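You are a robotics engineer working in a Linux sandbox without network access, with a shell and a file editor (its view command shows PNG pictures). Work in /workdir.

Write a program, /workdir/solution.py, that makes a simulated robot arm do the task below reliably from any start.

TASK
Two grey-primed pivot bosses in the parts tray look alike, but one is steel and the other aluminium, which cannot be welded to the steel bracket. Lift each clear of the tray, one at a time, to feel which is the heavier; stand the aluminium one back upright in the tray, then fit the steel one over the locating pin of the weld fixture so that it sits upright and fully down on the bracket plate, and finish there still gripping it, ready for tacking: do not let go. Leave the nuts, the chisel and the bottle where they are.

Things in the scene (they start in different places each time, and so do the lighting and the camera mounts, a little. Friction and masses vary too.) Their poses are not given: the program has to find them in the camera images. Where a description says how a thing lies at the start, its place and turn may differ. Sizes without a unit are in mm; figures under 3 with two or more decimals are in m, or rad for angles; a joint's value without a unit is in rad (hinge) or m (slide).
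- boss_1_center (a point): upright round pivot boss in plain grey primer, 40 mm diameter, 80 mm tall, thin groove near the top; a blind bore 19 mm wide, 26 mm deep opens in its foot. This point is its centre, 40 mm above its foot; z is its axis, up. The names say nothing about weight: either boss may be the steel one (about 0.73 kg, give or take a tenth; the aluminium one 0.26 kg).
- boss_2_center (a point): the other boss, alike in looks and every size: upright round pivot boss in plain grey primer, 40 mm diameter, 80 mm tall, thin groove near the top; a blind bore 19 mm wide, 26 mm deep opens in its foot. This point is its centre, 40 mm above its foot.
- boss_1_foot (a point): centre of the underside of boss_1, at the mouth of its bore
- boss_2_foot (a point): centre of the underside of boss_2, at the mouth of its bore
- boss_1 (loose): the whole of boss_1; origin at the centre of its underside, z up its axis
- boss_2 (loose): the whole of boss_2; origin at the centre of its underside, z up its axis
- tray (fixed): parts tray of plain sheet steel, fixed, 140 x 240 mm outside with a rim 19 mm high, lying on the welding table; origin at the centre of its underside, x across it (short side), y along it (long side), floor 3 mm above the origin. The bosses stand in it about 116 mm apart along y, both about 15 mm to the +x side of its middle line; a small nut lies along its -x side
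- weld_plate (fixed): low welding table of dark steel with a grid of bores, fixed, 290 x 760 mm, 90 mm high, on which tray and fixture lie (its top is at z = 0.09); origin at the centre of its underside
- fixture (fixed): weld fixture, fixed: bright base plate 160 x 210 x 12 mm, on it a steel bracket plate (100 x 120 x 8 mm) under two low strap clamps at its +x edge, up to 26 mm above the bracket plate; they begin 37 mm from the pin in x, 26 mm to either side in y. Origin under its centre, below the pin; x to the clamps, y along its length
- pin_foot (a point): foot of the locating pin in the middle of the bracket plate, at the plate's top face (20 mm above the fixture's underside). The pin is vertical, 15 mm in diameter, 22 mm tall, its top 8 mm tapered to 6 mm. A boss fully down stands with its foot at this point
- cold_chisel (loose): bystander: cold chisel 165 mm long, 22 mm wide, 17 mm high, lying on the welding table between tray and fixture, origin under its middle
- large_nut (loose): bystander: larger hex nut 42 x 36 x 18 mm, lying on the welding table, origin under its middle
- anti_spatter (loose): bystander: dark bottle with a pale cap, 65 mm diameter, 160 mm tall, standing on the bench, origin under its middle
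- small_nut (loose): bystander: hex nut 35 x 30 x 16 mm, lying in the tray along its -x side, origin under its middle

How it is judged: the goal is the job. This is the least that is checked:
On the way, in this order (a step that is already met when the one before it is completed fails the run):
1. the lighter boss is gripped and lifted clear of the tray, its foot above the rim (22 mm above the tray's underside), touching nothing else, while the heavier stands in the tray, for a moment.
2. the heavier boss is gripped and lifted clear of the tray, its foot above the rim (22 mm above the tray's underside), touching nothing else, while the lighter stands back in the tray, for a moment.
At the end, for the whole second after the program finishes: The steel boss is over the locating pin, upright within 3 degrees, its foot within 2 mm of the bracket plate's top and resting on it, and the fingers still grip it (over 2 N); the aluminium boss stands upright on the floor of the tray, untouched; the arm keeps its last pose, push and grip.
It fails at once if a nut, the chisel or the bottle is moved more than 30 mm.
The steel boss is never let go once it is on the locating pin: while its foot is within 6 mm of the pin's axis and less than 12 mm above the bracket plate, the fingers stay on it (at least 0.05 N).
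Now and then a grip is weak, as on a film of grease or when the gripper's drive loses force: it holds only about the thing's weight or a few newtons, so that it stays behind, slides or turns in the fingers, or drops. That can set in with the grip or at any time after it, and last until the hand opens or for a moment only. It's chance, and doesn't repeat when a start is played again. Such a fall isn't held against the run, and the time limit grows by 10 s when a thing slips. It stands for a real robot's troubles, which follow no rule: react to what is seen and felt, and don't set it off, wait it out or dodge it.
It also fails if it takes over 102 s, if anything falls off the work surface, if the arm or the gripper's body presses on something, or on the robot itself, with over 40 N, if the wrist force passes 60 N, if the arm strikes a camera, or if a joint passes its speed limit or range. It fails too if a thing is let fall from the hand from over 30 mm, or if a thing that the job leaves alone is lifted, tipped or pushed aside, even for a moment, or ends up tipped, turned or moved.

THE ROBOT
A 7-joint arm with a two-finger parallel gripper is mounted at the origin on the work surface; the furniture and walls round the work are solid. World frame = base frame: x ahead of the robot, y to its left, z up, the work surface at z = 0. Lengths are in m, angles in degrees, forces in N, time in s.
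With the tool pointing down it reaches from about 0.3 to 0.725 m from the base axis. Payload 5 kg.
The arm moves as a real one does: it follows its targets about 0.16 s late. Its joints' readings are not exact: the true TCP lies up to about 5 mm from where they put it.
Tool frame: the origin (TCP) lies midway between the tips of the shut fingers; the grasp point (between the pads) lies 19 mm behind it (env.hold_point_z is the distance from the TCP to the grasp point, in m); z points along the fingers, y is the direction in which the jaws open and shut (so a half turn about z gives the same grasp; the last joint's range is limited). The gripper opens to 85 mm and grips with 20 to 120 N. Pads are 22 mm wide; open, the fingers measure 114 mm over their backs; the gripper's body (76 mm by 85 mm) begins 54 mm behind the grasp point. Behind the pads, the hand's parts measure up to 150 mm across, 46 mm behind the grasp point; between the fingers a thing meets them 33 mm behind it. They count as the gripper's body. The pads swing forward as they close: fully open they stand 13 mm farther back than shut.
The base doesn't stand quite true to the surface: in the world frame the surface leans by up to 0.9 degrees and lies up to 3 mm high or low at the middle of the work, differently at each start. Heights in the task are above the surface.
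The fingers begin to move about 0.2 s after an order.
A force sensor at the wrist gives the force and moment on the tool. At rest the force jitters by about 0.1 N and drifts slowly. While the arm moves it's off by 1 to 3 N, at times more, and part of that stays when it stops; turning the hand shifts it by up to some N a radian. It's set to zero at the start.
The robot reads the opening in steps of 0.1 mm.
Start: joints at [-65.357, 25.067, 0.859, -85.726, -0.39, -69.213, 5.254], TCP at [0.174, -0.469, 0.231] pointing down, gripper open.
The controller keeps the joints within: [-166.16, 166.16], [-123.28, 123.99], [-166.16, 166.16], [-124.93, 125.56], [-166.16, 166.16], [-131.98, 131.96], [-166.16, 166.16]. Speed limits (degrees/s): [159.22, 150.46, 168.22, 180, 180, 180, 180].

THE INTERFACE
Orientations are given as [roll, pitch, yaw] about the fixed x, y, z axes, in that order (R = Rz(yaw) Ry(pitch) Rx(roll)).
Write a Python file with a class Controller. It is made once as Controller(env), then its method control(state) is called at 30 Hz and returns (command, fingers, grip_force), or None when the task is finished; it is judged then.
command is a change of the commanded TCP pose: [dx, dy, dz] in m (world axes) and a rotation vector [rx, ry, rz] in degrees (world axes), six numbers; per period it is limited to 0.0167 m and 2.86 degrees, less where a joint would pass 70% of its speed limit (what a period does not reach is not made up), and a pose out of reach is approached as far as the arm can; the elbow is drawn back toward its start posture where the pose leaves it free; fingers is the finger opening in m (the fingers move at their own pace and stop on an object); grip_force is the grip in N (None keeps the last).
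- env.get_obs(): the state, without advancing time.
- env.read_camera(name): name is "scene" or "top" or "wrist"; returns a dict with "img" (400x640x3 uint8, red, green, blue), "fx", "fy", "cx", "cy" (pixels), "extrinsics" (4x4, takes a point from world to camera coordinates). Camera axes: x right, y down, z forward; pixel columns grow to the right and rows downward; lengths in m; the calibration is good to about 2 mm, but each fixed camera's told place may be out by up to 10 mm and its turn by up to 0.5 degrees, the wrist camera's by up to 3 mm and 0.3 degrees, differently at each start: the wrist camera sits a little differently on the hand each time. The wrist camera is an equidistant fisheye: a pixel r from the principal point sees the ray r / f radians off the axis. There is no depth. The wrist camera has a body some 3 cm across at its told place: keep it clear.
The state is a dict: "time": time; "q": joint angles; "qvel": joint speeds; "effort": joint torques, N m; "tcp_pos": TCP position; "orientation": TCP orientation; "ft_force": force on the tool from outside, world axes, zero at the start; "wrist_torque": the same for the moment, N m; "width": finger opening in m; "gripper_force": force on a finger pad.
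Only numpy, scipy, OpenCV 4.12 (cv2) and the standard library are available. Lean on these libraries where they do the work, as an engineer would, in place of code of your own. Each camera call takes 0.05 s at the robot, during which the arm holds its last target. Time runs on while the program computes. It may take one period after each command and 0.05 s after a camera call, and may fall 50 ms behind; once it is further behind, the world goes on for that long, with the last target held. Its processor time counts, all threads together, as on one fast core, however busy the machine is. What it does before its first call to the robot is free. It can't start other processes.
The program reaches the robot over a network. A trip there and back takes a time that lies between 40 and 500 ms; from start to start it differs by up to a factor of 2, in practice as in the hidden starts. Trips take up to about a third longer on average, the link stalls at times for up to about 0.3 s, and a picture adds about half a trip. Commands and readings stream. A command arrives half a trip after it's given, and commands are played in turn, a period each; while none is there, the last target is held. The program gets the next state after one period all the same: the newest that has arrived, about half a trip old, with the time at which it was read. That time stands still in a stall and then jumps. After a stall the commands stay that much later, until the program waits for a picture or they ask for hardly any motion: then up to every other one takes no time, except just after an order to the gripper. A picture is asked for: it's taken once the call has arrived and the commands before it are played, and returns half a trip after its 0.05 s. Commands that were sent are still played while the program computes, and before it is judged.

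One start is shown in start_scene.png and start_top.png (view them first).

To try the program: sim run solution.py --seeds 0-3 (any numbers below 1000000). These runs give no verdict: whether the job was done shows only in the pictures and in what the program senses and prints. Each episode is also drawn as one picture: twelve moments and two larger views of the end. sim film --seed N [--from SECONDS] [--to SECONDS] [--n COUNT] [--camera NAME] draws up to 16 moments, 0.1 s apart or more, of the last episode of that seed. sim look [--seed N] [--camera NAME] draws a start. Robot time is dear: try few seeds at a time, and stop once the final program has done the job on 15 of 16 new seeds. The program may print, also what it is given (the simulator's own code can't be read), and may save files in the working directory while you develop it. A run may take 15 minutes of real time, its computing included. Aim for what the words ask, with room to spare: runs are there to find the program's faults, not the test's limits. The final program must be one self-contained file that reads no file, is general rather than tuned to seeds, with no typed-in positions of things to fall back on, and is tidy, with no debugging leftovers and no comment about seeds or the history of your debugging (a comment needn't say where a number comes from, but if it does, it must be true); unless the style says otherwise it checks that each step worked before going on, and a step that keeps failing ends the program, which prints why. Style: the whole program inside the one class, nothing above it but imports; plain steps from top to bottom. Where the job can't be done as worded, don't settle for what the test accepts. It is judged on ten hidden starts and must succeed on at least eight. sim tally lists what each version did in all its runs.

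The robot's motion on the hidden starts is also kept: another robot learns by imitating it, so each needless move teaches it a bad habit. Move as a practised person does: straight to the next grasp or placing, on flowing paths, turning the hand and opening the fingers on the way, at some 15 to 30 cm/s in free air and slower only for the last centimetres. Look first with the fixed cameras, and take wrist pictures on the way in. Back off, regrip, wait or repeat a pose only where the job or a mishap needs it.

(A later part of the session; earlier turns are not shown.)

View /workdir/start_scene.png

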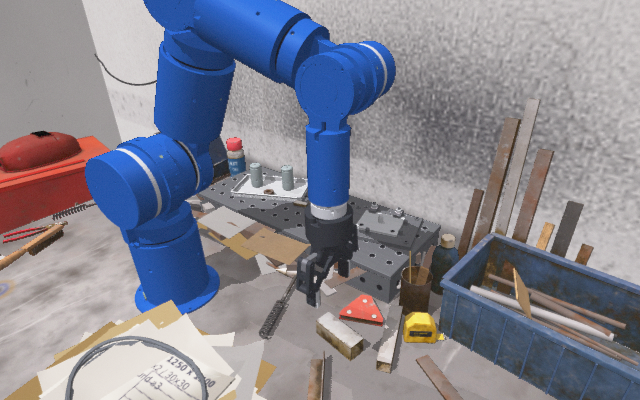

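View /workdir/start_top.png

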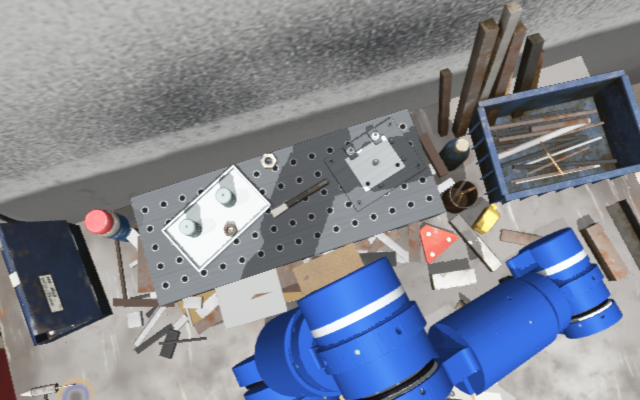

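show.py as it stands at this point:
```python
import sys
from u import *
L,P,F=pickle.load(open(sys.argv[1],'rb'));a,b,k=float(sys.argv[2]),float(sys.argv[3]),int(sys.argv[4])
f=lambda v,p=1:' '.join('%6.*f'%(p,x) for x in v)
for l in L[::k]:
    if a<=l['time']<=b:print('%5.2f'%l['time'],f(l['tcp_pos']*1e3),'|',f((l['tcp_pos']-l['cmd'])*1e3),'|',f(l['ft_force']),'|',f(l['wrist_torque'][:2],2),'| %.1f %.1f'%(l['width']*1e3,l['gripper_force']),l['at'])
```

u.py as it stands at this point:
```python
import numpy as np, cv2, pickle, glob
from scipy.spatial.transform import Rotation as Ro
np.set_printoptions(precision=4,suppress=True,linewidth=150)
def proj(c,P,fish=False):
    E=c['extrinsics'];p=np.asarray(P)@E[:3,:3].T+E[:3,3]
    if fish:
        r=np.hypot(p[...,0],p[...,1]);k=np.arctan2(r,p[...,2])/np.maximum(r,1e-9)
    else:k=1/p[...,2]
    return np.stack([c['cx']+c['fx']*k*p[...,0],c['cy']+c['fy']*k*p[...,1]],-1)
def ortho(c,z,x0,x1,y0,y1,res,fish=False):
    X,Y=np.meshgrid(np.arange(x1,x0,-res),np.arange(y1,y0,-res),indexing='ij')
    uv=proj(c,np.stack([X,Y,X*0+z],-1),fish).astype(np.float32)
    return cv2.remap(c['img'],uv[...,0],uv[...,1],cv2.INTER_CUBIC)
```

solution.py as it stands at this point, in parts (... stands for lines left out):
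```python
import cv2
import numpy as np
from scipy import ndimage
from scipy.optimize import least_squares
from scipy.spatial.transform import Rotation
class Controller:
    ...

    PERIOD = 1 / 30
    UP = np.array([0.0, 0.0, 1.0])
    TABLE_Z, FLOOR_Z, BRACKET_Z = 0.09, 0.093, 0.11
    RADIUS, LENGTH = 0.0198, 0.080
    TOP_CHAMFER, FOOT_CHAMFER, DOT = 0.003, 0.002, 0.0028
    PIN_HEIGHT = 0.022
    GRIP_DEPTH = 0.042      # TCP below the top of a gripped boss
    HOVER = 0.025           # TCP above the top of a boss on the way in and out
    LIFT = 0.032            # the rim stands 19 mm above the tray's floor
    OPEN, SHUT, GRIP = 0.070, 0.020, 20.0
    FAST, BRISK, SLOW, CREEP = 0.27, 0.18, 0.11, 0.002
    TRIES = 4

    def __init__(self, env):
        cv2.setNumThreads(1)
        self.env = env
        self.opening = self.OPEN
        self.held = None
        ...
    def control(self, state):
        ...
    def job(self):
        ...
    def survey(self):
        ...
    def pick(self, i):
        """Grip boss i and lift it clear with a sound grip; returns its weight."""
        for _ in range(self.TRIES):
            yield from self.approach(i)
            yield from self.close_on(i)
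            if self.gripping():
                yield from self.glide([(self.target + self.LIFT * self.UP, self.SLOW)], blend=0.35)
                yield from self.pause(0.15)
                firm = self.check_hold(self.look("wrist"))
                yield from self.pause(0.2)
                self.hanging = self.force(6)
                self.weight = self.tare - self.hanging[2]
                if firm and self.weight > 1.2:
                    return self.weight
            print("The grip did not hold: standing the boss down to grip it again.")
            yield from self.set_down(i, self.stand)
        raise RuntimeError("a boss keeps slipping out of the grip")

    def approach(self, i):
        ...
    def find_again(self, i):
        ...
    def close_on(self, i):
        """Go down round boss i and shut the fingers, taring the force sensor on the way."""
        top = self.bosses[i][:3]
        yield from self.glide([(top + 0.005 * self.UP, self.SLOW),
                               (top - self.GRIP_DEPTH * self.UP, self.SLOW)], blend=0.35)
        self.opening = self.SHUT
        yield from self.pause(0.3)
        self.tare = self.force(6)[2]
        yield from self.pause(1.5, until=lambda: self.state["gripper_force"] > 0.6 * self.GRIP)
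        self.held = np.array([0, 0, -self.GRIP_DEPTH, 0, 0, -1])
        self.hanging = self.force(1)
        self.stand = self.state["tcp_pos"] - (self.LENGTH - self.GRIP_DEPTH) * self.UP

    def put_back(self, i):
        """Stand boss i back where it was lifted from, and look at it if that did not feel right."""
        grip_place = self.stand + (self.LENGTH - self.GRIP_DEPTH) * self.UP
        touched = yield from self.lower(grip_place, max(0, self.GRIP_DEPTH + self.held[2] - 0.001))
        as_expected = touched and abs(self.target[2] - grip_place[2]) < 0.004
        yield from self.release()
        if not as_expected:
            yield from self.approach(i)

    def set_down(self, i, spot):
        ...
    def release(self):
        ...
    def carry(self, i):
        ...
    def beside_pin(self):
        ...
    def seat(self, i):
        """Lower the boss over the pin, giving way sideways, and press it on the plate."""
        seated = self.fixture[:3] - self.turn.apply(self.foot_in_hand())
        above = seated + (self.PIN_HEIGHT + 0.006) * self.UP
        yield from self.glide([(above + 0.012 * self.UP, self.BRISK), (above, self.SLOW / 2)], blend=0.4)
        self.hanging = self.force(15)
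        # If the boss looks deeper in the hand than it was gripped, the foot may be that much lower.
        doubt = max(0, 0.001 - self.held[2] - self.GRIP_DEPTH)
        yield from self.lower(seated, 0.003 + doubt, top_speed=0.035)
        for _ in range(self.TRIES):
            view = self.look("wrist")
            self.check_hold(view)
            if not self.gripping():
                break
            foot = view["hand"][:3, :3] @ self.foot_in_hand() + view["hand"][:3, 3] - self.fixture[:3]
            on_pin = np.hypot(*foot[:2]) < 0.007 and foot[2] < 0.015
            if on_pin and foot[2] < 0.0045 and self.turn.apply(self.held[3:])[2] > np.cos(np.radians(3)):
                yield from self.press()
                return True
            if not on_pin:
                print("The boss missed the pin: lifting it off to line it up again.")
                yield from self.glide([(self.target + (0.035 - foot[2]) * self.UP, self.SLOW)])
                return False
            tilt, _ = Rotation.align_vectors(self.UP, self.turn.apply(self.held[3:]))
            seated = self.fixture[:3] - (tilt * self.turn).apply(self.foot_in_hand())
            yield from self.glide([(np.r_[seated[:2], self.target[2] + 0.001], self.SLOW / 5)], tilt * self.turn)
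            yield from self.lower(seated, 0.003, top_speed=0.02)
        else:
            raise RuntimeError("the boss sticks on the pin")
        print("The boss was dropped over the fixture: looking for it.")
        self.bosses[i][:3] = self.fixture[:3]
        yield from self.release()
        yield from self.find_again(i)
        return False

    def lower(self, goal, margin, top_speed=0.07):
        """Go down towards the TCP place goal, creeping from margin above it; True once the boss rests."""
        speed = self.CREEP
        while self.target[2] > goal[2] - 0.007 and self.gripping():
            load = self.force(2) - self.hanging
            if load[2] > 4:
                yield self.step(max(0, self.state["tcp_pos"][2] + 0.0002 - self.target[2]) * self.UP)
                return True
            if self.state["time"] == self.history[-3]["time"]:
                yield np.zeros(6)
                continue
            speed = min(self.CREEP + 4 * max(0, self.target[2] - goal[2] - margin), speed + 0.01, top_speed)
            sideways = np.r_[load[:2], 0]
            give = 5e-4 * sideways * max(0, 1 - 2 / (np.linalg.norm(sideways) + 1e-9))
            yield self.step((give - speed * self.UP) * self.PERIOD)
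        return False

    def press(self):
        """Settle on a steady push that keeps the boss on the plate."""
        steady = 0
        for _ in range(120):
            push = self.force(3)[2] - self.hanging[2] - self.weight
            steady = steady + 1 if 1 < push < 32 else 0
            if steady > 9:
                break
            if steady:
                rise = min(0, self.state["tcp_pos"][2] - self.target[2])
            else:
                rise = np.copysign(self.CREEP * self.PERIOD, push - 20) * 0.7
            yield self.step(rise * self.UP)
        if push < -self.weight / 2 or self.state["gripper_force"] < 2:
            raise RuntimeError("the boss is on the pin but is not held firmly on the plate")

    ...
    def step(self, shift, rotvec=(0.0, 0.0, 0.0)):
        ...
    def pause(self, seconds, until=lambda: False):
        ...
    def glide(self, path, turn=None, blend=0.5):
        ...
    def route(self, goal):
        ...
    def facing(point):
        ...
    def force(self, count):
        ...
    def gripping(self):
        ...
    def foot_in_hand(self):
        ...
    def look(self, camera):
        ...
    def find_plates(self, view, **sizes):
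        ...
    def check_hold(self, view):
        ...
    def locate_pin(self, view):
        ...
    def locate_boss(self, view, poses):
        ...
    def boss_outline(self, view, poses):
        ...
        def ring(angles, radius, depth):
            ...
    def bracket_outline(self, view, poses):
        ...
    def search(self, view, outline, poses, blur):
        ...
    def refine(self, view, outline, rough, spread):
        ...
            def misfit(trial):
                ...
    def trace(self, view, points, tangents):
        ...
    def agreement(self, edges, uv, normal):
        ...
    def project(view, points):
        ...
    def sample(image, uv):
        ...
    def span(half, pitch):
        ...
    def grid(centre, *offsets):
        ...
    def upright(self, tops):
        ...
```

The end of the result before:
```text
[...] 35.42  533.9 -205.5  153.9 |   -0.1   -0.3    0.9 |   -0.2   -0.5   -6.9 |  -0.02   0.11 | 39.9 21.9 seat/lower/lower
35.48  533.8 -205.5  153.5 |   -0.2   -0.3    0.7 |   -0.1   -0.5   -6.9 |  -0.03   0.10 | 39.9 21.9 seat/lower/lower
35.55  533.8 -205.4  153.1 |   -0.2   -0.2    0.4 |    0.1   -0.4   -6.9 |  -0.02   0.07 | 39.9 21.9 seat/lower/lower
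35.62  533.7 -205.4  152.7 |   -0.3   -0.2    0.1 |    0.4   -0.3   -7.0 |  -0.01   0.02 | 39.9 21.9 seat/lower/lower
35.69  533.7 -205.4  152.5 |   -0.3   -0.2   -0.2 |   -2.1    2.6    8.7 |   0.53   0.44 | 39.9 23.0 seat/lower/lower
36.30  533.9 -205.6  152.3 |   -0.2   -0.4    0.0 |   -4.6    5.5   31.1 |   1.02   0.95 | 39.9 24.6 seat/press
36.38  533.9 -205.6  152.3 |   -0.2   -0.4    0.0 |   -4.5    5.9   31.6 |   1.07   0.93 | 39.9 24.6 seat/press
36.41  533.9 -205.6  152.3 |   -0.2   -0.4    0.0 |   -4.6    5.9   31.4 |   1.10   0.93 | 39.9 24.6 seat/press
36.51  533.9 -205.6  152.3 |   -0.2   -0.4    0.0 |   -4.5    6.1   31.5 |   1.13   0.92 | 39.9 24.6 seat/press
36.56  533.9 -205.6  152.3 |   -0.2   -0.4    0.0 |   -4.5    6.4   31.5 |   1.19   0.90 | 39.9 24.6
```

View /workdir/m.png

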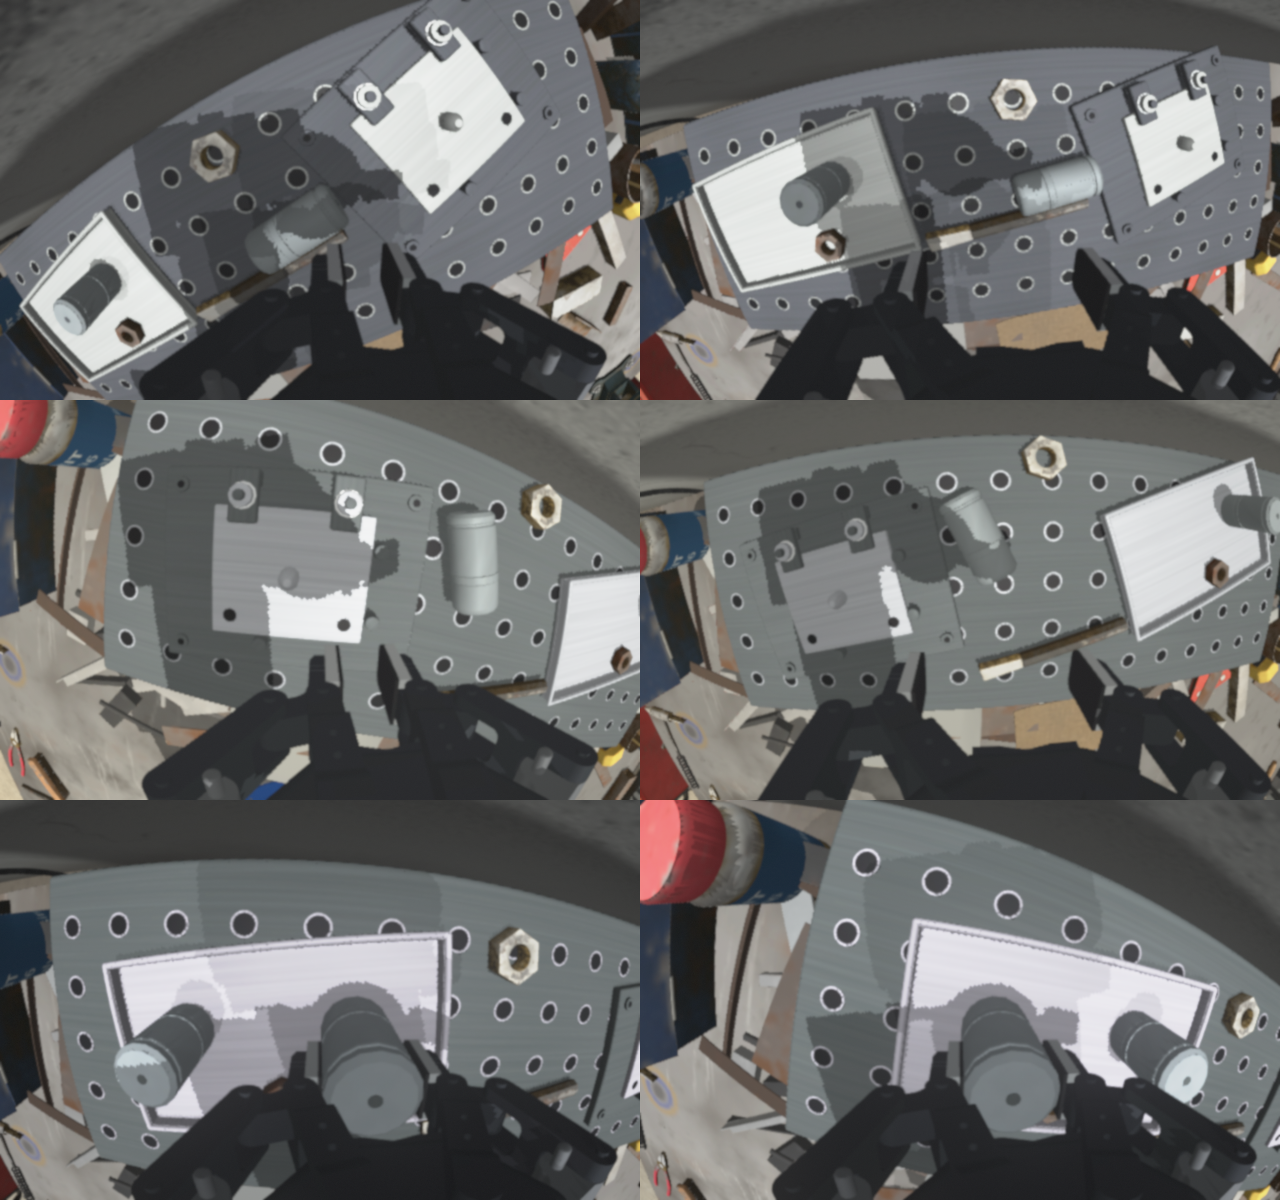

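```bash
cd /workdir; (sed 's/0.003 + doubt/0.006 + doubt/' solution.py; cat wrap.txt) > dev2.py; sim run dev2.py --seeds 4 | grep -v ' boss \[.*q 0.[6-9]\|held \[.*True' | tee o.log; f=$(grep -o 'd/run.*pkl' o.log); python3 show.py $f 24 40 3 | grep seat | tail -42
```

```bash
cd /workdir; cat > t6.py <<'E'
from u import *
from solution import Controller
c=Controller(None);J=[]
for f,ks in (('d/run_1799216488244.pkl',(1,3,5)),('d/run_1799215895784.pkl',(1,3,4))):
  L,P,F=pickle.load(open(f,'rb'))
  for k in ks:
    i,n,ps,q=F[k];w=P[i];uv=c.project(w,getattr(c,n)(w,ps[None])[0][0]);g=cv2.resize(cv2.convertScaleAbs(w['img'][...,::-1],alpha=1.7),None,fx=4,fy=4,interpolation=cv2.INTER_CUBIC)
    for u in uv:cv2.circle(g,(int(u[0]*4+2),int(u[1]*4+2)),1,(0,0,255),-1)
    J.append(cv2.getRectSubPix(g,(560,680),tuple(uv.mean(0)*4)))
cv2.imwrite('m.png',np.vstack([np.hstack(J[:3]),np.hstack(J[3:6])]))
E
python3 t6.py
```

View /workdir/m.png

```text
seed 4: ran (32.19 s, 0.37 s of it while the program computed)
  peaks (forces smoothed over 0.04 s; joint_speed as a share of its limit): {'wrist_N': 42.46, 'joint_speed': 0.2}
  printed:
      9.1 lower True [-0.2004  0.235  -0.0917] lat 2.1
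    The bosses weigh 7.1 N and 2.5 N.
      16.1 lower True [0.6332 0.4875 0.0892] lat 1.1
      23.2 brac [ 0.5327 -0.2049  0.1119  0.4718] q 0.81
      28.7 lower True [ 0.0305 -0.3683  1.5656] lat 3.3
    Done: the steel boss is seated on the pin and held.
    d/run_1799216700264.pkl
seed 4 drawn, picture: /workdir/pics/film_21_4.png
1 run
25.98  533.9 -205.5  156.7 |   -0.2   -0.3    0.4 |    0.1   -0.3   -6.7 |  -0.01   0.08 | 39.9 21.3 seat/lower/lower
26.13  533.7 -205.4  155.8 |   -0.3   -0.2   -0.4 |    0.3   -0.1   -7.0 |   0.00   0.01 | 39.9 21.3 seat/lower/lower
26.25  533.6 -205.3  155.1 |   -0.4   -0.1   -0.8 |    0.6   -0.1   -7.1 |   0.01  -0.02 | 39.9 21.3 seat/lower/lower
26.34  533.5 -205.3  154.7 |   -0.5   -0.1   -1.0 |    0.5   -0.1   -7.2 |  -0.00  -0.03 | 39.9 21.3 seat/lower/lower
26.45  533.4 -205.4  154.5 |   -0.7   -0.2   -1.1 |    0.3   -0.4   -7.3 |  -0.00  -0.02 | 39.9 21.3 seat/lower/lower
26.57  533.7 -205.4  155.4 |   -0.3   -0.2    0.1 |    0.1   -0.4   -7.1 |  -0.01   0.03 | 39.9 21.3 seat/lower/lower
26.67  533.9 -205.5  156.2 |   -0.1   -0.3    1.0 |   -0.3   -0.3   -7.3 |  -0.02   0.19 | 39.9 21.3 seat/lower/lower
26.76  534.0 -205.6  156.3 |   -0.1   -0.4    1.4 |   -0.5   -0.3   -7.3 |   0.02   0.21 | 39.9 21.3 seat/lower/lower
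26.87  534.0 -205.6  156.1 |   -0.1   -0.4    1.4 |   -0.7   -0.2   -7.0 |  -0.02   0.24 | 39.9 21.3 seat/lower/lower
26.96  534.0 -205.6  155.9 |   -0.1   -0.4    1.3 |   -0.8   -0.3   -6.8 |  -0.02   0.27 | 39.9 21.3 seat/lower/lower
27.07  534.0 -205.6  155.7 |   -0.0   -0.4    1.3 |   -0.9   -0.3   -6.7 |  -0.03   0.29 | 39.9 21.3 seat/lower/lower
27.12  534.0 -205.6  155.6 |   -0.0   -0.4    1.4 |   -1.0   -0.3   -6.8 |  -0.02   0.31 | 39.9 21.3 seat/lower/lower
27.27  534.1 -205.6  155.4 |    0.0   -0.4    1.4 |   -1.0   -0.3   -6.6 |  -0.03   0.34 | 39.9 21.3 seat/lower/lower
27.37  534.1 -205.6  155.2 |    0.0   -0.4    1.4 |   -1.1   -0.2   -6.7 |  -0.02   0.34 | 39.9 21.3 seat/lower/lower
27.45  534.1 -205.6  155.0 |    0.0   -0.4    1.5 |   -1.2   -0.6   -6.6 |  -0.02   0.37 | 39.9 21.3 seat/lower/lower
27.56  534.1 -205.6  154.8 |    0.0   -0.4    1.4 |   -1.3   -0.4   -6.5 |  -0.02   0.38 | 39.9 21.3 seat/lower/lower
27.67  534.1 -205.6  154.6 |    0.1   -0.3    1.4 |   -1.3   -0.3   -6.6 |  -0.03   0.38 | 39.9 21.3 seat/lower/lower
27.77  534.1 -205.6  154.4 |    0.1   -0.3    1.4 |   -1.4   -0.5   -6.6 |  -0.03   0.40 | 39.9 21.3 seat/lower/lower
27.87  534.1 -205.6  154.2 |    0.1   -0.3    1.4 |   -1.4   -0.5   -6.3 |  -0.03   0.41 | 39.9 21.3 seat/lower/lower
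27.95  534.1 -205.6  154.0 |    0.1   -0.3    1.5 |   -1.3   -0.5   -6.5 |  -0.03   0.41 | 39.9 21.3 seat/lower/lower
28.05  534.1 -205.6  153.8 |    0.1   -0.3    1.5 |   -1.4   -0.4   -6.7 |  -0.03   0.41 | 39.9 21.3 seat/lower/lower
28.12  534.1 -205.6  153.7 |    0.1   -0.3    1.5 |   -1.4   -0.4   -6.5 |  -0.03   0.41 | 39.9 21.3 seat/lower/lower
28.23  534.1 -205.6  153.4 |    0.1   -0.3    1.5 |   -1.4   -0.5   -6.5 |  -0.03   0.41 | 39.9 21.3 seat/lower/lower
28.32  534.1 -205.6  153.3 |    0.1   -0.3    1.5 |   -1.4   -0.7   -6.7 |  -0.03   0.41 | 39.9 21.3 seat/lower/lower
28.46  534.1 -205.6  153.0 |    0.1   -0.3    1.4 |   -1.3   -0.6   -6.5 |  -0.02   0.41 | 39.9 21.3 seat/lower/lower
28.55  534.1 -205.6  152.8 |    0.1   -0.3    1.4 |   -1.7   -0.4   -5.1 |   0.01   0.45 | 39.9 21.4 seat/lower/lower
28.67  534.1 -205.6  152.8 |    0.2   -0.3   -0.2 |   -2.5    0.3   -1.7 |   0.14   0.58 | 39.9 21.6 seat/press
29.20  534.3 -205.7  152.9 |    0.4   -0.4    0.1 |   -2.8   -0.3   -7.7 |   0.01   0.72 | 39.9 21.2 seat/press
29.29  534.3 -205.7  152.9 |    0.4   -0.4    0.3 |   -2.7   -0.2   -7.7 |   0.02   0.72 | 39.9 21.2 seat/press
29.39  534.3 -205.7  152.9 |    0.4   -0.4    0.4 |   -2.7   -0.3   -7.6 |   0.02   0.73 | 39.9 21.2 seat/press
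29.48  534.3 -205.7  152.9 |    0.4   -0.4    0.6 |   -2.7   -0.3   -7.7 |   0.01   0.73 | 39.9 21.2 seat/press
29.57  534.4 -205.8  152.9 |    0.5   -0.5    0.7 |   -3.2   -0.5   -7.0 |   0.03   0.82 | 39.9 21.3 seat/press
29.70  534.7 -205.8  153.2 |    0.8   -0.5    1.1 |   -5.0   -0.4   -8.3 |  -0.03   1.25 | 39.9 21.2 seat/press
29.78  534.6 -205.8  153.4 |    0.7   -0.6    1.4 |   -4.0   -0.0   -6.8 |   0.11   1.02 | 39.9 21.4 seat/press
29.90  534.5 -205.8  153.3 |    0.5   -0.5    1.5 |   -3.2   -0.2   -6.1 |   0.05   0.81 | 39.9 21.4 seat/press
29.98  534.4 -205.7  153.2 |    0.5   -0.5    1.6 |   -2.9   -0.5   -6.3 |  -0.01   0.75 | 39.9 21.4 seat/press
30.08  534.3 -205.7  153.0 |    0.3   -0.4    1.5 |   -2.1   -0.6   -6.5 |  -0.05   0.57 | 39.9 21.4 seat/press
30.18  534.1 -205.6  152.8 |    0.2   -0.3    1.5 |   -1.6   -0.5   -5.8 |  -0.05   0.47 | 39.9 21.5 seat/press
30.27  534.1 -205.6  152.8 |    0.2   -0.3    1.5 |   -2.6    0.7   -0.1 |   0.14   0.62 | 39.9 21.9 seat/press
30.39  534.1 -205.6  152.7 |    0.1   -0.3    1.5 |   -3.6    1.9    6.5 |   0.39   0.79 | 39.9 22.3 seat/press
30.49  534.0 -205.6  152.7 |    0.1   -0.3    1.5 |   -4.3    3.0   12.3 |   0.56   0.95 | 39.9 22.7 seat/press
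30.59  534.1 -205.6  152.6 |    0.1   -0.4    1.4 |   -5.3    3.8   16.7 |   0.72   1.11 | 39.9 23.1 seat/press
```

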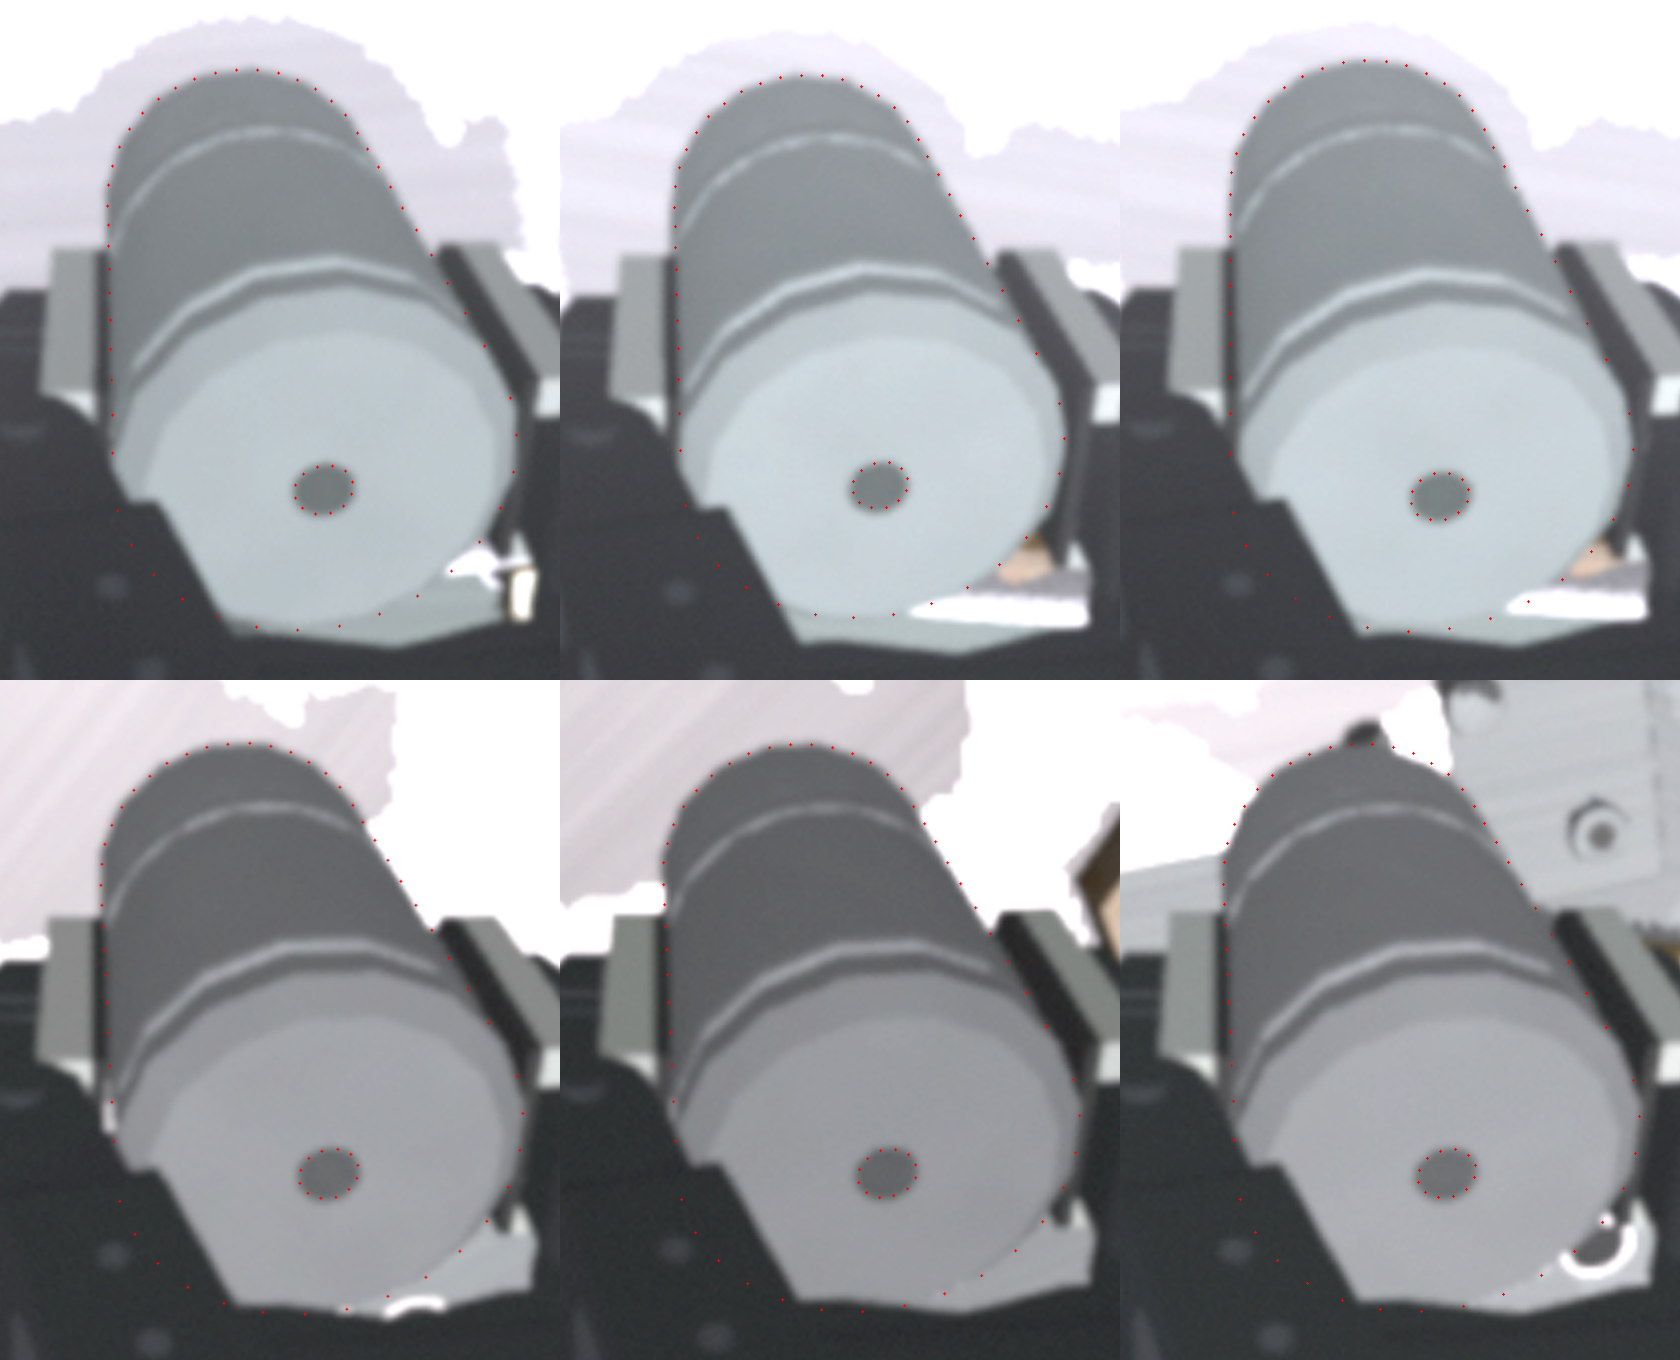

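```bash
cd /workdir; python3 -c "
from u import *
L,P,F=pickle.load(open('d/run_1799216700264.pkl','rb'))
print(max((np.linalg.norm(l['ft_force']),l['time']) for l in L))
S=[l for l in L if 23.5<l['time']<27.5];q0=S[-1]['q']
for l in S[::3]:print('%.2f %.1f %.1f'%(l['time'],l['cmd'][2]*1e3,l['tcp_pos'][2]*1e3),(l['q']-q0).round(3),l['effort'][[1,3,5]].round(1))
print(q0)"
```

```text
(np.float64(43.394643649255016), 20.3583)
23.63 206.6 208.8 [ 10.078  -6.362 -10.516  -3.206   6.374  -3.351  -1.171] [-22.1  33.5  -5. ]
23.72 205.6 208.3 [ 10.077  -6.303 -10.486  -3.206   6.291  -3.357  -1.156] [-22.3  34.7  -5. ]
23.81 202.6 207.7 [ 10.077  -6.232 -10.486  -3.206   6.251  -3.358  -1.151] [-24.3  35.9  -5. ]
23.93 198.2 207.3 [ 10.076  -6.176 -10.483  -3.206   6.155  -3.358  -1.105] [-25.6  36.7  -4.8]
24.03 193.5 207.5 [  9.872  -6.128 -10.215  -3.043   5.94   -3.359  -1.067] [ 1.3 40.6 -5.8]
24.12 188.5 206.9 [ 9.145 -5.739 -9.565 -2.354  5.672 -3.576 -1.067] [30.3 46.4 -4.6]
24.23 183.5 203.8 [ 7.523 -4.436 -8.498 -0.479  5.227 -3.994 -1.502] [14.6 41.  -5. ]
24.32 180.3 199.0 [ 5.939 -2.912 -7.569  1.484  4.809 -4.416 -1.895] [-30.7  31.1  -5.1]
24.41 179.3 194.3 [ 4.763 -1.69  -6.868  2.925  4.471 -4.724 -2.209] [-49.4  28.5  -5.2]
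24.51 178.8 189.4 [ 3.785 -0.653 -6.211  4.014  4.096 -4.845 -2.456] [-54.8  25.3  -4.1]
24.63 175.8 184.2 [ 3.186 -0.038 -5.606  4.298  3.759 -4.846 -2.52 ] [-53.9  19.8   5.1]
24.71 172.3 183.2 [ 3.064  0.032 -5.353  4.298  3.6   -4.567 -2.52 ] [-44.5   7.9   5.1]
24.81 168.8 182.2 [ 2.956  0.03  -5.053  4.17   3.382 -4.118 -2.52 ] [-53.9   5.1   4.7]
24.92 165.3 179.7 [ 2.783  0.031 -4.714  3.792  3.164 -3.857 -2.342] [-57.2   8.2   5.3]
25.03 162.3 177.0 [ 2.562  0.03  -4.372  3.362  2.951 -3.36  -2.161] [-45.2   7.6   5.1]
25.10 160.4 175.3 [ 2.445  0.031 -4.198  3.098  2.84  -3.03  -2.068] [-34.3   7.8   5.1]
25.22 159.1 172.2 [ 2.265  0.058 -3.914  2.638  2.654 -2.434 -1.922] [-20.6   7.9   5.1]
25.32 158.3 168.3 [ 2.128  0.221 -3.676  2.265  2.503 -1.927 -1.806] [-27.7   8.    5. ]
25.41 157.7 164.5 [ 2.009  0.408 -3.459  1.948  2.368 -1.519 -1.705] [-35.9   8.9   5.1]
25.53 157.4 161.0 [ 1.847  0.55  -3.173  1.623  2.178 -1.117 -1.567] [-37.6   8.9   5.1]
25.63 157.1 159.7 [ 1.718  0.562 -2.955  1.44   2.024 -0.909 -1.458] [-36.8   8.6   5.3]
25.70 156.9 159.0 [ 1.634  0.562 -2.812  1.34   1.924 -0.805 -1.386] [-39.3   8.5   5.3]
25.82 156.7 157.9 [ 1.481  0.562 -2.544  1.181  1.743 -0.661 -1.255] [-46.9   8.4   5.3]
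25.88 156.5 157.5 [ 1.412  0.562 -2.421  1.118  1.661 -0.612 -1.196] [-51.7   8.3   5.2]
25.98 156.3 156.7 [ 1.296  0.562 -2.217  1.022  1.523 -0.546 -1.096] [-61.8   8.2   5.2]
26.12 156.2 155.9 [ 1.148  0.562 -1.958  0.908  1.347 -0.479 -0.969] [-78.5   8.    5. ]
26.23 156.0 155.2 [ 1.027  0.562 -1.747  0.815  1.207 -0.432 -0.87 ] [-94.5   8.3   5. ]
26.31 155.8 154.8 [ 0.968  0.562 -1.645  0.77   1.14  -0.411 -0.819] [-106.     7.8    5. ]
26.43 155.6 154.4 [ 0.872  0.552 -1.486  0.692  1.013 -0.372 -0.729] [-120.4    8.     5. ]
26.53 155.4 155.1 [ 0.767  0.423 -1.302  0.609  0.891 -0.339 -0.642] [-112.6    8.1    5. ]
26.63 155.2 156.0 [ 0.67   0.279 -1.136  0.539  0.777 -0.315 -0.564] [-107.2    8.1    5.3]
26.73 155.0 156.3 [ 0.585  0.198 -0.999  0.471  0.681 -0.286 -0.494] [-107.3    8.4    5.4]
26.83 154.8 156.2 [ 0.491  0.158 -0.84   0.396  0.571 -0.241 -0.414] [-109.6    8.4    5.4]
26.93 154.6 155.9 [ 0.414  0.138 -0.708  0.337  0.48  -0.205 -0.35 ] [-110.7    8.4    5.5]
27.03 154.4 155.7 [ 0.327  0.11  -0.557  0.267  0.379 -0.163 -0.276] [-110.7    8.5    5.5]
27.10 154.2 155.6 [ 0.275  0.091 -0.468  0.225  0.318 -0.139 -0.232] [-110.4    8.5    5.5]
27.23 154.0 155.4 [ 0.181  0.055 -0.308  0.149  0.21  -0.093 -0.152] [-110.1    8.5    5.6]
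27.33 153.8 155.2 [ 0.103  0.03  -0.175  0.085  0.119 -0.054 -0.087] [-110.1    8.6    5.6]
27.43 153.6 155.0 [ 0.034  0.01  -0.057  0.028  0.039 -0.018 -0.028] [-110.2    8.6    5.6]
[-17.7048  38.1677   1.6036 -77.2505  -1.1075 -64.5329   5.6564]
```

```bash
cd /workdir; python3 show.py d/run_1799216700264.pkl 19.5 21 1; python3 -c "
from u import *
import itertools
for f in sorted(glob.glob('d/run_*'))[4:]:
    L,P,F=pickle.load(open(f,'rb'));o=[]
    for k,g in itertools.groupby(L,key=lambda l:l['at'].split('/')[0]):
        o.append('%s %.0f'%(k[:4],max(np.linalg.norm(l['ft_force']) for l in g)))
    print(f[-10:],*o,sep=' | ')"
```

```text
19.52  442.7  164.9  137.7 |   -0.8   -0.9    2.3 |    1.1   -0.2   -0.4 |   0.01  -0.02 | 70.0 0.0 pick/close_on/pause
19.55  442.7  164.9  136.5 |   -0.8   -0.9    1.2 |    1.1   -0.1   -0.4 |   0.00  -0.02 | 70.0 0.0 pick/close_on/pause
19.58  442.8  165.0  135.9 |   -0.7   -0.8    0.5 |    1.0   -0.3   -0.3 |   0.01  -0.03 | 70.0 0.0 pick/close_on/pause
19.62  443.0  165.2  135.6 |   -0.5   -0.6    0.3 |    1.2   -0.0   -0.2 |   0.01  -0.03 | 70.0 0.0 pick/close_on/pause
19.65  443.2  165.3  135.6 |   -0.3   -0.5    0.2 |    1.2   -0.0    0.0 |   0.01  -0.03 | 70.0 0.0 pick/close_on/pause
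19.67  443.3  165.4  135.5 |   -0.2   -0.4    0.2 |    1.2   -0.1    0.2 |   0.01  -0.03 | 70.0 0.0 pick/close_on/pause
19.68  443.4  165.5  135.5 |   -0.1   -0.3    0.1 |    1.3   -0.2    0.3 |   0.01  -0.04 | 70.0 0.0 pick/close_on/pause
19.72  443.5  165.6  135.4 |   -0.1   -0.2    0.1 |    1.0   -0.1    0.1 |   0.01  -0.04 | 70.0 0.0 pick/close_on/pause
19.78  443.4  165.7  135.3 |   -0.1   -0.1   -0.1 |    1.0   -0.0    0.0 |   0.01  -0.03 | 61.9 0.0 pick/close_on/pause
19.82  443.3  165.8  135.1 |   -0.2   -0.0   -0.2 |    1.0   -0.0    0.1 |   0.01  -0.04 | 57.0 0.0 pick/close_on/pause
19.85  443.2  165.8  135.0 |   -0.3   -0.0   -0.3 |    1.1   -0.3   -0.0 |   0.01  -0.03 | 52.1 0.0 pick/close_on/pause
19.87  443.2  165.8  135.0 |   -0.4    0.0   -0.4 |    1.1   -0.2    0.1 |   0.00  -0.02 | 49.6 0.0 pick/close_on/pause
19.88  443.1  165.8  135.0 |   -0.4    0.0   -0.4 |    1.2   -0.1   -0.0 |   0.01  -0.03 | 48.3 0.0 pick/close_on/pause
19.91  443.0  165.9  134.9 |   -0.5    0.1   -0.5 |    1.1   -0.1   -0.0 |   0.01  -0.03 | 43.1 0.0 pick/close_on/pause
19.95  443.1  165.9  134.9 |   -0.5    0.1   -0.5 |   -0.1   -3.3   18.4 |  -0.63   0.17 | 40.0 20.3 pick/glide
19.98  443.1  165.8  134.9 |   -0.5    0.0   -0.8 |   -1.8   -1.2   20.8 |  -0.23   0.52 | 40.0 20.3 pick/glide
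20.04  443.1  165.8  134.9 |   -0.4    0.0   -1.4 |   -2.8   -0.9   24.4 |  -0.15   0.75 | 40.0 20.5 pick/glide
20.08  443.1  165.9  134.8 |   -0.4    0.1   -2.6 |   -3.4   -2.4   27.1 |  -0.45   0.85 | 40.0 20.8 pick/glide
20.12  443.1  165.9  134.8 |   -0.4    0.1   -4.5 |   -4.1   -3.1   29.5 |  -0.64   0.93 | 40.0 20.9 pick/glide
20.14  443.1  165.9  134.8 |   -0.4    0.1   -7.0 |   -4.4   -3.3   31.1 |  -0.69   1.03 | 40.0 21.0 pick/glide
20.18  443.2  165.9  134.8 |   -0.4    0.1  -10.0 |   -5.1   -3.6   33.1 |  -0.72   1.16 | 40.0 21.1 pick/glide
20.21  443.2  165.9  134.8 |   -0.4    0.1  -13.4 |   -5.9   -3.8   35.0 |  -0.77   1.27 | 40.0 21.3 pick/glide
20.24  443.2  165.9  134.8 |   -0.3    0.1  -17.0 |   -6.0   -3.9   36.5 |  -0.81   1.28 | 40.0 21.3 pick/glide
20.27  443.2  165.9  134.8 |   -0.3    0.1  -20.6 |   -6.5   -2.4   37.3 |  -0.48   1.45 | 40.0 21.4 pick/glide
20.30  443.3  165.9  134.8 |   -0.3    0.1  -23.9 |   -7.9   -2.1   38.8 |  -0.38   1.65 | 40.0 21.5 pick/glide
20.32  443.3  165.9  134.7 |   -0.3    0.1  -26.8 |   -8.2   -3.2   40.4 |  -0.62   1.72 | 40.0 21.6 pick/glide
20.36  443.3  165.9  134.7 |   -0.2    0.1  -29.1 |   -9.2   -3.6   42.3 |  -0.67   1.90 | 40.0 21.7 pick/glide
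20.40  443.3  166.0  134.7 |   -0.2    0.2  -30.8 |   -9.4   -3.4   41.3 |  -0.59   1.95 | 40.0 21.6 pick/glide
20.43  443.4  166.0  134.8 |   -0.1    0.2  -31.8 |   -6.8   -3.2   31.7 |  -0.56   1.50 | 40.0 20.8 pick/glide
20.46  443.5  166.1  134.9 |   -0.1    0.3  -32.2 |   -3.1   -3.0   13.8 |  -0.48   0.79 | 40.0 19.5 pick/glide
20.48  443.5  166.2  135.0 |    0.0    0.4  -32.3 |    0.5   -1.5   -1.2 |  -0.22   0.11 | 39.9 20.3 pick/glide
20.51  443.6  166.5  135.5 |    0.1    0.7  -31.8 |    2.6    0.3   -7.5 |   0.08  -0.24 | 39.9 21.3 pick/glide
20.58  440.2  165.3  138.1 |   -3.4   -0.5  -29.2 |    0.1   -1.3   -8.8 |  -0.02   0.09 | 39.9 21.3 pick/pause
20.60  439.4  164.9  139.3 |   -4.2   -0.9  -28.1 |   -0.1   -1.1   -8.5 |  -0.05   0.14 | 39.9 21.3 pick/pause
20.63  438.7  164.4  142.2 |   -4.9   -1.4  -25.2 |   -0.7   -0.9   -8.4 |  -0.08   0.14 | 39.9 21.3 pick/pause
20.68  439.3  164.5  147.0 |   -4.2   -1.3  -20.4 |   -0.1   -0.9   -7.6 |  -0.02   0.06 | 39.9 21.3 pick/pause
20.71  440.5  164.9  151.3 |   -3.0   -0.9  -16.1 |    0.4   -1.0   -6.9 |   0.01  -0.00 | 39.9 21.3 pick/pause
895784.pkl | pick 20 | put_ 22 | pick 19 | carr 9 | seat 35 |  15
895906.pkl | pick 17 | put_ 26 | pick 21 | carr 9 | seat 24 |  14
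899972.pkl | pick 15 | put_ 32 | pick 24 | carr 9 | seat 27 |  27
949367.pkl | pick 11 | put_ 30 | pick 27 | put_ 28 | pick 43 | carr 9 | seat 59 |  25
965042.pkl | pick 6 | put_ 27 | pick 11 | carr 10 | seat 63 |  22
976208.pkl | pick 6 | put_ 37 | pick 28 | carr 10 | seat 34 |  18
193751.pkl | pick 7 | put_ 23 | pick 14 | carr 10 | seat 32 |  37
193835.pkl | pick 17 | put_ 15 | pick 23 | carr 10 | seat 10 |  11
207589.pkl | pick 11 | put_ 18 | pick 27 | put_ 17 | pick 44 | carr 9 | seat 38 |  38
274362.pkl | pick 8 | put_ 9 | pick 11 | put_ 12 | pick 33 | carr 8 | seat 12 |  7
408534.pkl | pick 20 | put_ 16 | pick 33 | carr 10 |  1
416544.pkl | pick 6 | put_ 20 | pick 12 | carr 9 |  2
488244.pkl | pick 16 | put_ 20 | pick 24 | put_ 16 | pick 45 | carr 9 | seat 33 |  32
700264.pkl | pick 11 | put_ 20 | pick 27 | put_ 19 | pick 43 | carr 9 | seat 18 |  20
```

```bash
cd /workdir; python3 - <<'E'
s=open('solution.py').read()
def R(a,b):
    global s
    assert s.count(a)==1,a
    s=s.replace(a,b)
R("0.11, 0.002\n","0.11, 0.0022\n")
R("GRIP_DEPTH = 0.042 ","GRIP_DEPTH = 0.043 ")
R("""        yield from self.pause(0.3)
        self.tare = self.force(6)[2]
""","""        yield from self.pause(0.15)
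        # The pads swing forward as they close: ease up so that they do not ram the boss down.
        yield from self.glide([(self.target + 0.002 * self.UP, 0.012)], blend=0.1)
        self.tare = self.force(6)[2]
""")
R("""        self.held = np.array([0, 0, -self.GRIP_DEPTH, 0, 0, -1])
        self.hanging = self.force(1)
        self.stand = self.state["tcp_pos"] - (self.LENGTH - self.GRIP_DEPTH) * self.UP
""","""        self.depth = top[2] - self.state["tcp_pos"][2]
        self.held = np.array([0, 0, -self.depth, 0, 0, -1])
        self.grip_place = np.r_[self.target[:2], self.state["tcp_pos"][2]]
""")
R("""        grip_place = self.stand + (self.LENGTH - self.GRIP_DEPTH) * self.UP
        touched = yield from self.lower(grip_place, max(0, self.GRIP_DEPTH + self.held[2] - 0.001))
        as_expected = touched and abs(self.target[2] - grip_place[2]) < 0.004
""","""        touched = yield from self.lower(self.grip_place, max(0, self.depth + self.held[2] - 0.001))
        as_expected = touched and abs(self.target[2] - self.grip_place[2]) < 0.004
""")
R("self.set_down(i, self.stand)","self.set_down(i, self.bosses[i][:3] - self.LENGTH * self.UP)")
R("self.held[2] - self.GRIP_DEPTH)","self.held[2] - self.depth)")
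R("0.003 + doubt","0.004 + doubt")
R("(self.target + self.LIFT * self.UP, self.SLOW)","(self.grip_place + self.LIFT * self.UP, self.SLOW)")
R("""max(0, self.state["tcp_pos"][2] + 0.0002 - self.target[2])""","""max(0.0006, self.state["tcp_pos"][2] - 0.0008 - self.target[2])""")
a=s.index("        steady = 0\n");b=s.index("        if push < -self.weight")
s=s[:a]+'''        calm = 0
        for _ in range(150):
            push = self.force(3)[2] - self.hanging[2] - self.weight
            rise = 0.0012 * (int(push > 35) - int(push < 0))
            calm = 0 if rise else calm + 1
            if calm > 8 and abs(self.force(3)[2] - self.force(9)[2]) < 0.7:
                break
            yield self.step(rise * self.PERIOD * self.UP)
'''+s[b:]
open('solution.py','w').write(s)
E
cat > peaks.py <<'E'
from u import *
import itertools,sys,re
for f in re.findall(r'd/run_\d+.pkl',open(sys.argv[1]).read()):
    L,P,F=pickle.load(open(f,'rb'));o=[]
    for k,g in itertools.groupby(L,key=lambda l:l['at'].split('/')[0]):
        g=list(g);o.append('%s %.0f (%.1fs)'%(k[:4],max(np.linalg.norm(l['ft_force']) for l in g),g[-1]['time']-g[0]['time']))
    print(f[-10:],*o,'endFz %.0f'%L[-1]['ft_force'][2],'minq %.2f'%min(x[3] for x in F),sep=' | ')
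E
cat solution.py wrap.txt > dev.py; sim run dev.py --seeds 4,7,11-16 > o.log; grep -v ' boss \[.*q 0.[6-9]\|q 1.00\|held \[.*True\|drawn' o.log; python3 peaks.py o.log
```

```text
seed 4: ran (28.41 s, 0.38 s of it while the program computed)
  peaks (forces smoothed over 0.04 s; joint_speed as a share of its limit): {'wrist_N': 30.71, 'joint_speed': 0.2}
  printed:
      9.0 lower True [-1.1467 -1.071  -0.3192] lat 1.7
    The bosses weigh 7.1 N and 2.7 N.
      15.8 lower True [ 0.16   -0.3949  0.0644] lat 1.2
      22.8 brac [ 0.5326 -0.2049  0.1119  0.4705] q 0.78
      26.1 lower True [-0.4078 -0.1356  1.715 ] lat 4.8
    Done: the steel boss is seated on the pin and held.
    d/run_1799216873977.pkl
seed 7: ran (23.11 s, 0.42 s of it while the program computed)
  peaks (forces smoothed over 0.04 s; joint_speed as a share of its limit): {'wrist_N': 18.99, 'joint_speed': 0.2}
  printed:
      8.9 lower True [-1.348  -1.4316 -0.5015] lat 1.2
    The bosses weigh 2.3 N and 7.1 N.
      16.5 brac [ 0.534  -0.1266  0.1131  0.6291] q 0.72
      21.0 lower True [ 0.2571 -0.4953  2.3338] lat 2.3
    Done: the steel boss is seated on the pin and held.
    d/run_1799216861895.pkl
seed 11: ran (24.64 s, 0.53 s of it while the program computed)
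  peaks (forces smoothed over 0.04 s; joint_speed as a share of its limit): {'wrist_N': 17.77, 'joint_speed': 0.21}
  printed:
      9.9 lower True [ 0.1225 -0.3747 -0.4012] lat 1.8
    The bosses weigh 2.6 N and 6.8 N.
      17.2 brac [ 0.4954 -0.1759  0.1099  0.6484] q 0.74
      22.5 lower True [-0.5939 -0.2319 -0.0765] lat 3.4
    Done: the steel boss is seated on the pin and held.
    d/run_1799216870371.pkl
seed 12: ran (22.4 s, 0.38 s of it while the program computed)
  peaks (forces smoothed over 0.04 s; joint_speed as a share of its limit): {'wrist_N': 15.16, 'joint_speed': 0.22}
  printed:
      8.0 lower True [-0.13   -0.2791 -0.0441] lat 1.4
    The bosses weigh 2.2 N and 6.8 N.
      14.9 brac [0.3645 0.2387 0.1129 0.4396] q 0.75
      20.1 lower True [ 0.2555 -0.1861 -0.6328] lat 1.6
    Done: the steel boss is seated on the pin and held.
    d/run_1799216878218.pkl
seed 13: ran (32.26 s, 0.36 s of it while the program computed)
  peaks (forces smoothed over 0.04 s; joint_speed as a share of its limit): {'wrist_N': 28.3, 'joint_speed': 0.19}
  printed:
      9.3 lower True [-0.8696 -0.9566 -0.0757] lat 1.9
    The bosses weigh 7.1 N and 2.9 N.
      16.6 lower True [ 0.1827 -0.3768  0.0159] lat 1.9
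      23.7 brac [ 0.5288 -0.1276  0.1125  0.7051] q 0.74
      29.9 lower True [ 0.2125 -0.4018  1.1113] lat 1.9
    Done: the steel boss is seated on the pin and held.
    d/run_1799216947344.pkl
seed 14: ran (31.19 s, 0.64 s of it while the program computed)
  peaks (forces smoothed over 0.04 s; joint_speed as a share of its limit): {'wrist_N': 25.3, 'joint_speed': 0.19}
  printed:
      9.2 lower True [-1.2252 -1.099  -0.3965] lat 2.3
    The bosses weigh 6.7 N and 2.8 N.
      16.3 lower True [ 0.1104 -0.3743 -0.047 ] lat 2.7
      23.8 brac [ 0.5003 -0.1642  0.1124  0.7204] q 0.74
      28.9 lower True [-0.0594 -0.4225  2.0711] lat 3.3
    Done: the steel boss is seated on the pin and held.
    d/run_1799216949281.pkl
seed 15: ran (30.04 s, 0.5 s of it while the program computed)
  peaks (forces smoothed over 0.04 s; joint_speed as a share of its limit): {'wrist_N': 34.16, 'joint_speed': 0.19}
  printed:
      8.9 lower True [-0.9973 -1.0681 -0.1004] lat 1.6
    The bosses weigh 6.4 N and 2.6 N.
      15.7 lower True [ 0.1447 -0.4112  0.0542] lat 0.9
      22.4 brac [ 0.5261 -0.1658  0.1093  0.5357] q 0.71
      27.9 lower True [ 0.245  -0.4563  2.1574] lat 1.9
    Done: the steel boss is seated on the pin and held.
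    d/run_1799216972247.pkl
seed 16: ran (22.1 s, 0.47 s of it while the program computed)
  peaks (forces smoothed over 0.04 s; joint_speed as a share of its limit): {'wrist_N': 24.67, 'joint_speed': 0.22}
  printed:
      8.2 lower True [-0.3003 -0.3121 -0.1765] lat 1.4
    The bosses weigh 2.8 N and 6.9 N.
      15.0 brac [0.354  0.2505 0.1149 0.7362] q 0.83
      19.8 lower True [ 0.2532 -0.2399  0.2053] lat 1.3
    Done: the steel boss is seated on the pin and held.
    d/run_1799216945972.pkl
8 run
873977.pkl | pick 9 (7.3s) | put_ 21 (2.1s) | pick 14 (4.5s) | put_ 20 (2.2s) | pick 32 (4.6s) | carr 9 (1.9s) | seat 12 (4.0s) |  7 (0.0s) | endFz 6 | minq 0.75
861895.pkl | pick 4 (7.2s) | put_ 20 (2.0s) | pick 18 (4.8s) | carr 9 (2.4s) | seat 9 (5.1s) |  4 (0.0s) | endFz 3 | minq 0.72
870371.pkl | pick 5 (7.2s) | put_ 12 (3.1s) | pick 11 (4.5s) | carr 9 (2.3s) | seat 8 (5.9s) |  5 (0.0s) | endFz 3 | minq 0.73
878218.pkl | pick 4 (6.2s) | put_ 16 (2.2s) | pick 12 (4.4s) | carr 9 (2.0s) | seat 13 (6.0s) |  8 (0.0s) | endFz 8 | minq 0.75
947344.pkl | pick 9 (7.7s) | put_ 22 (2.1s) | pick 10 (4.8s) | put_ 20 (2.3s) | pick 29 (4.9s) | carr 10 (1.7s) | seat 9 (6.9s) |  4 (0.0s) | endFz 4 | minq 0.67
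949281.pkl | pick 9 (7.5s) | put_ 22 (2.1s) | pick 15 (4.6s) | put_ 26 (2.6s) | pick 26 (5.0s) | carr 9 (1.8s) | seat 8 (5.8s) |  5 (0.0s) | endFz 3 | minq 0.74
972247.pkl | pick 9 (7.4s) | put_ 19 (1.7s) | pick 11 (4.5s) | put_ 16 (2.1s) | pick 35 (4.4s) | carr 9 (1.8s) | seat 8 (6.1s) |  4 (0.0s) | endFz 4 | minq 0.71
945972.pkl | pick 4 (6.2s) | put_ 25 (2.5s) | pick 10 (4.4s) | carr 9 (1.8s) | seat 8 (5.6s) |  6 (0.0s) | endFz 6 | minq 0.80
```

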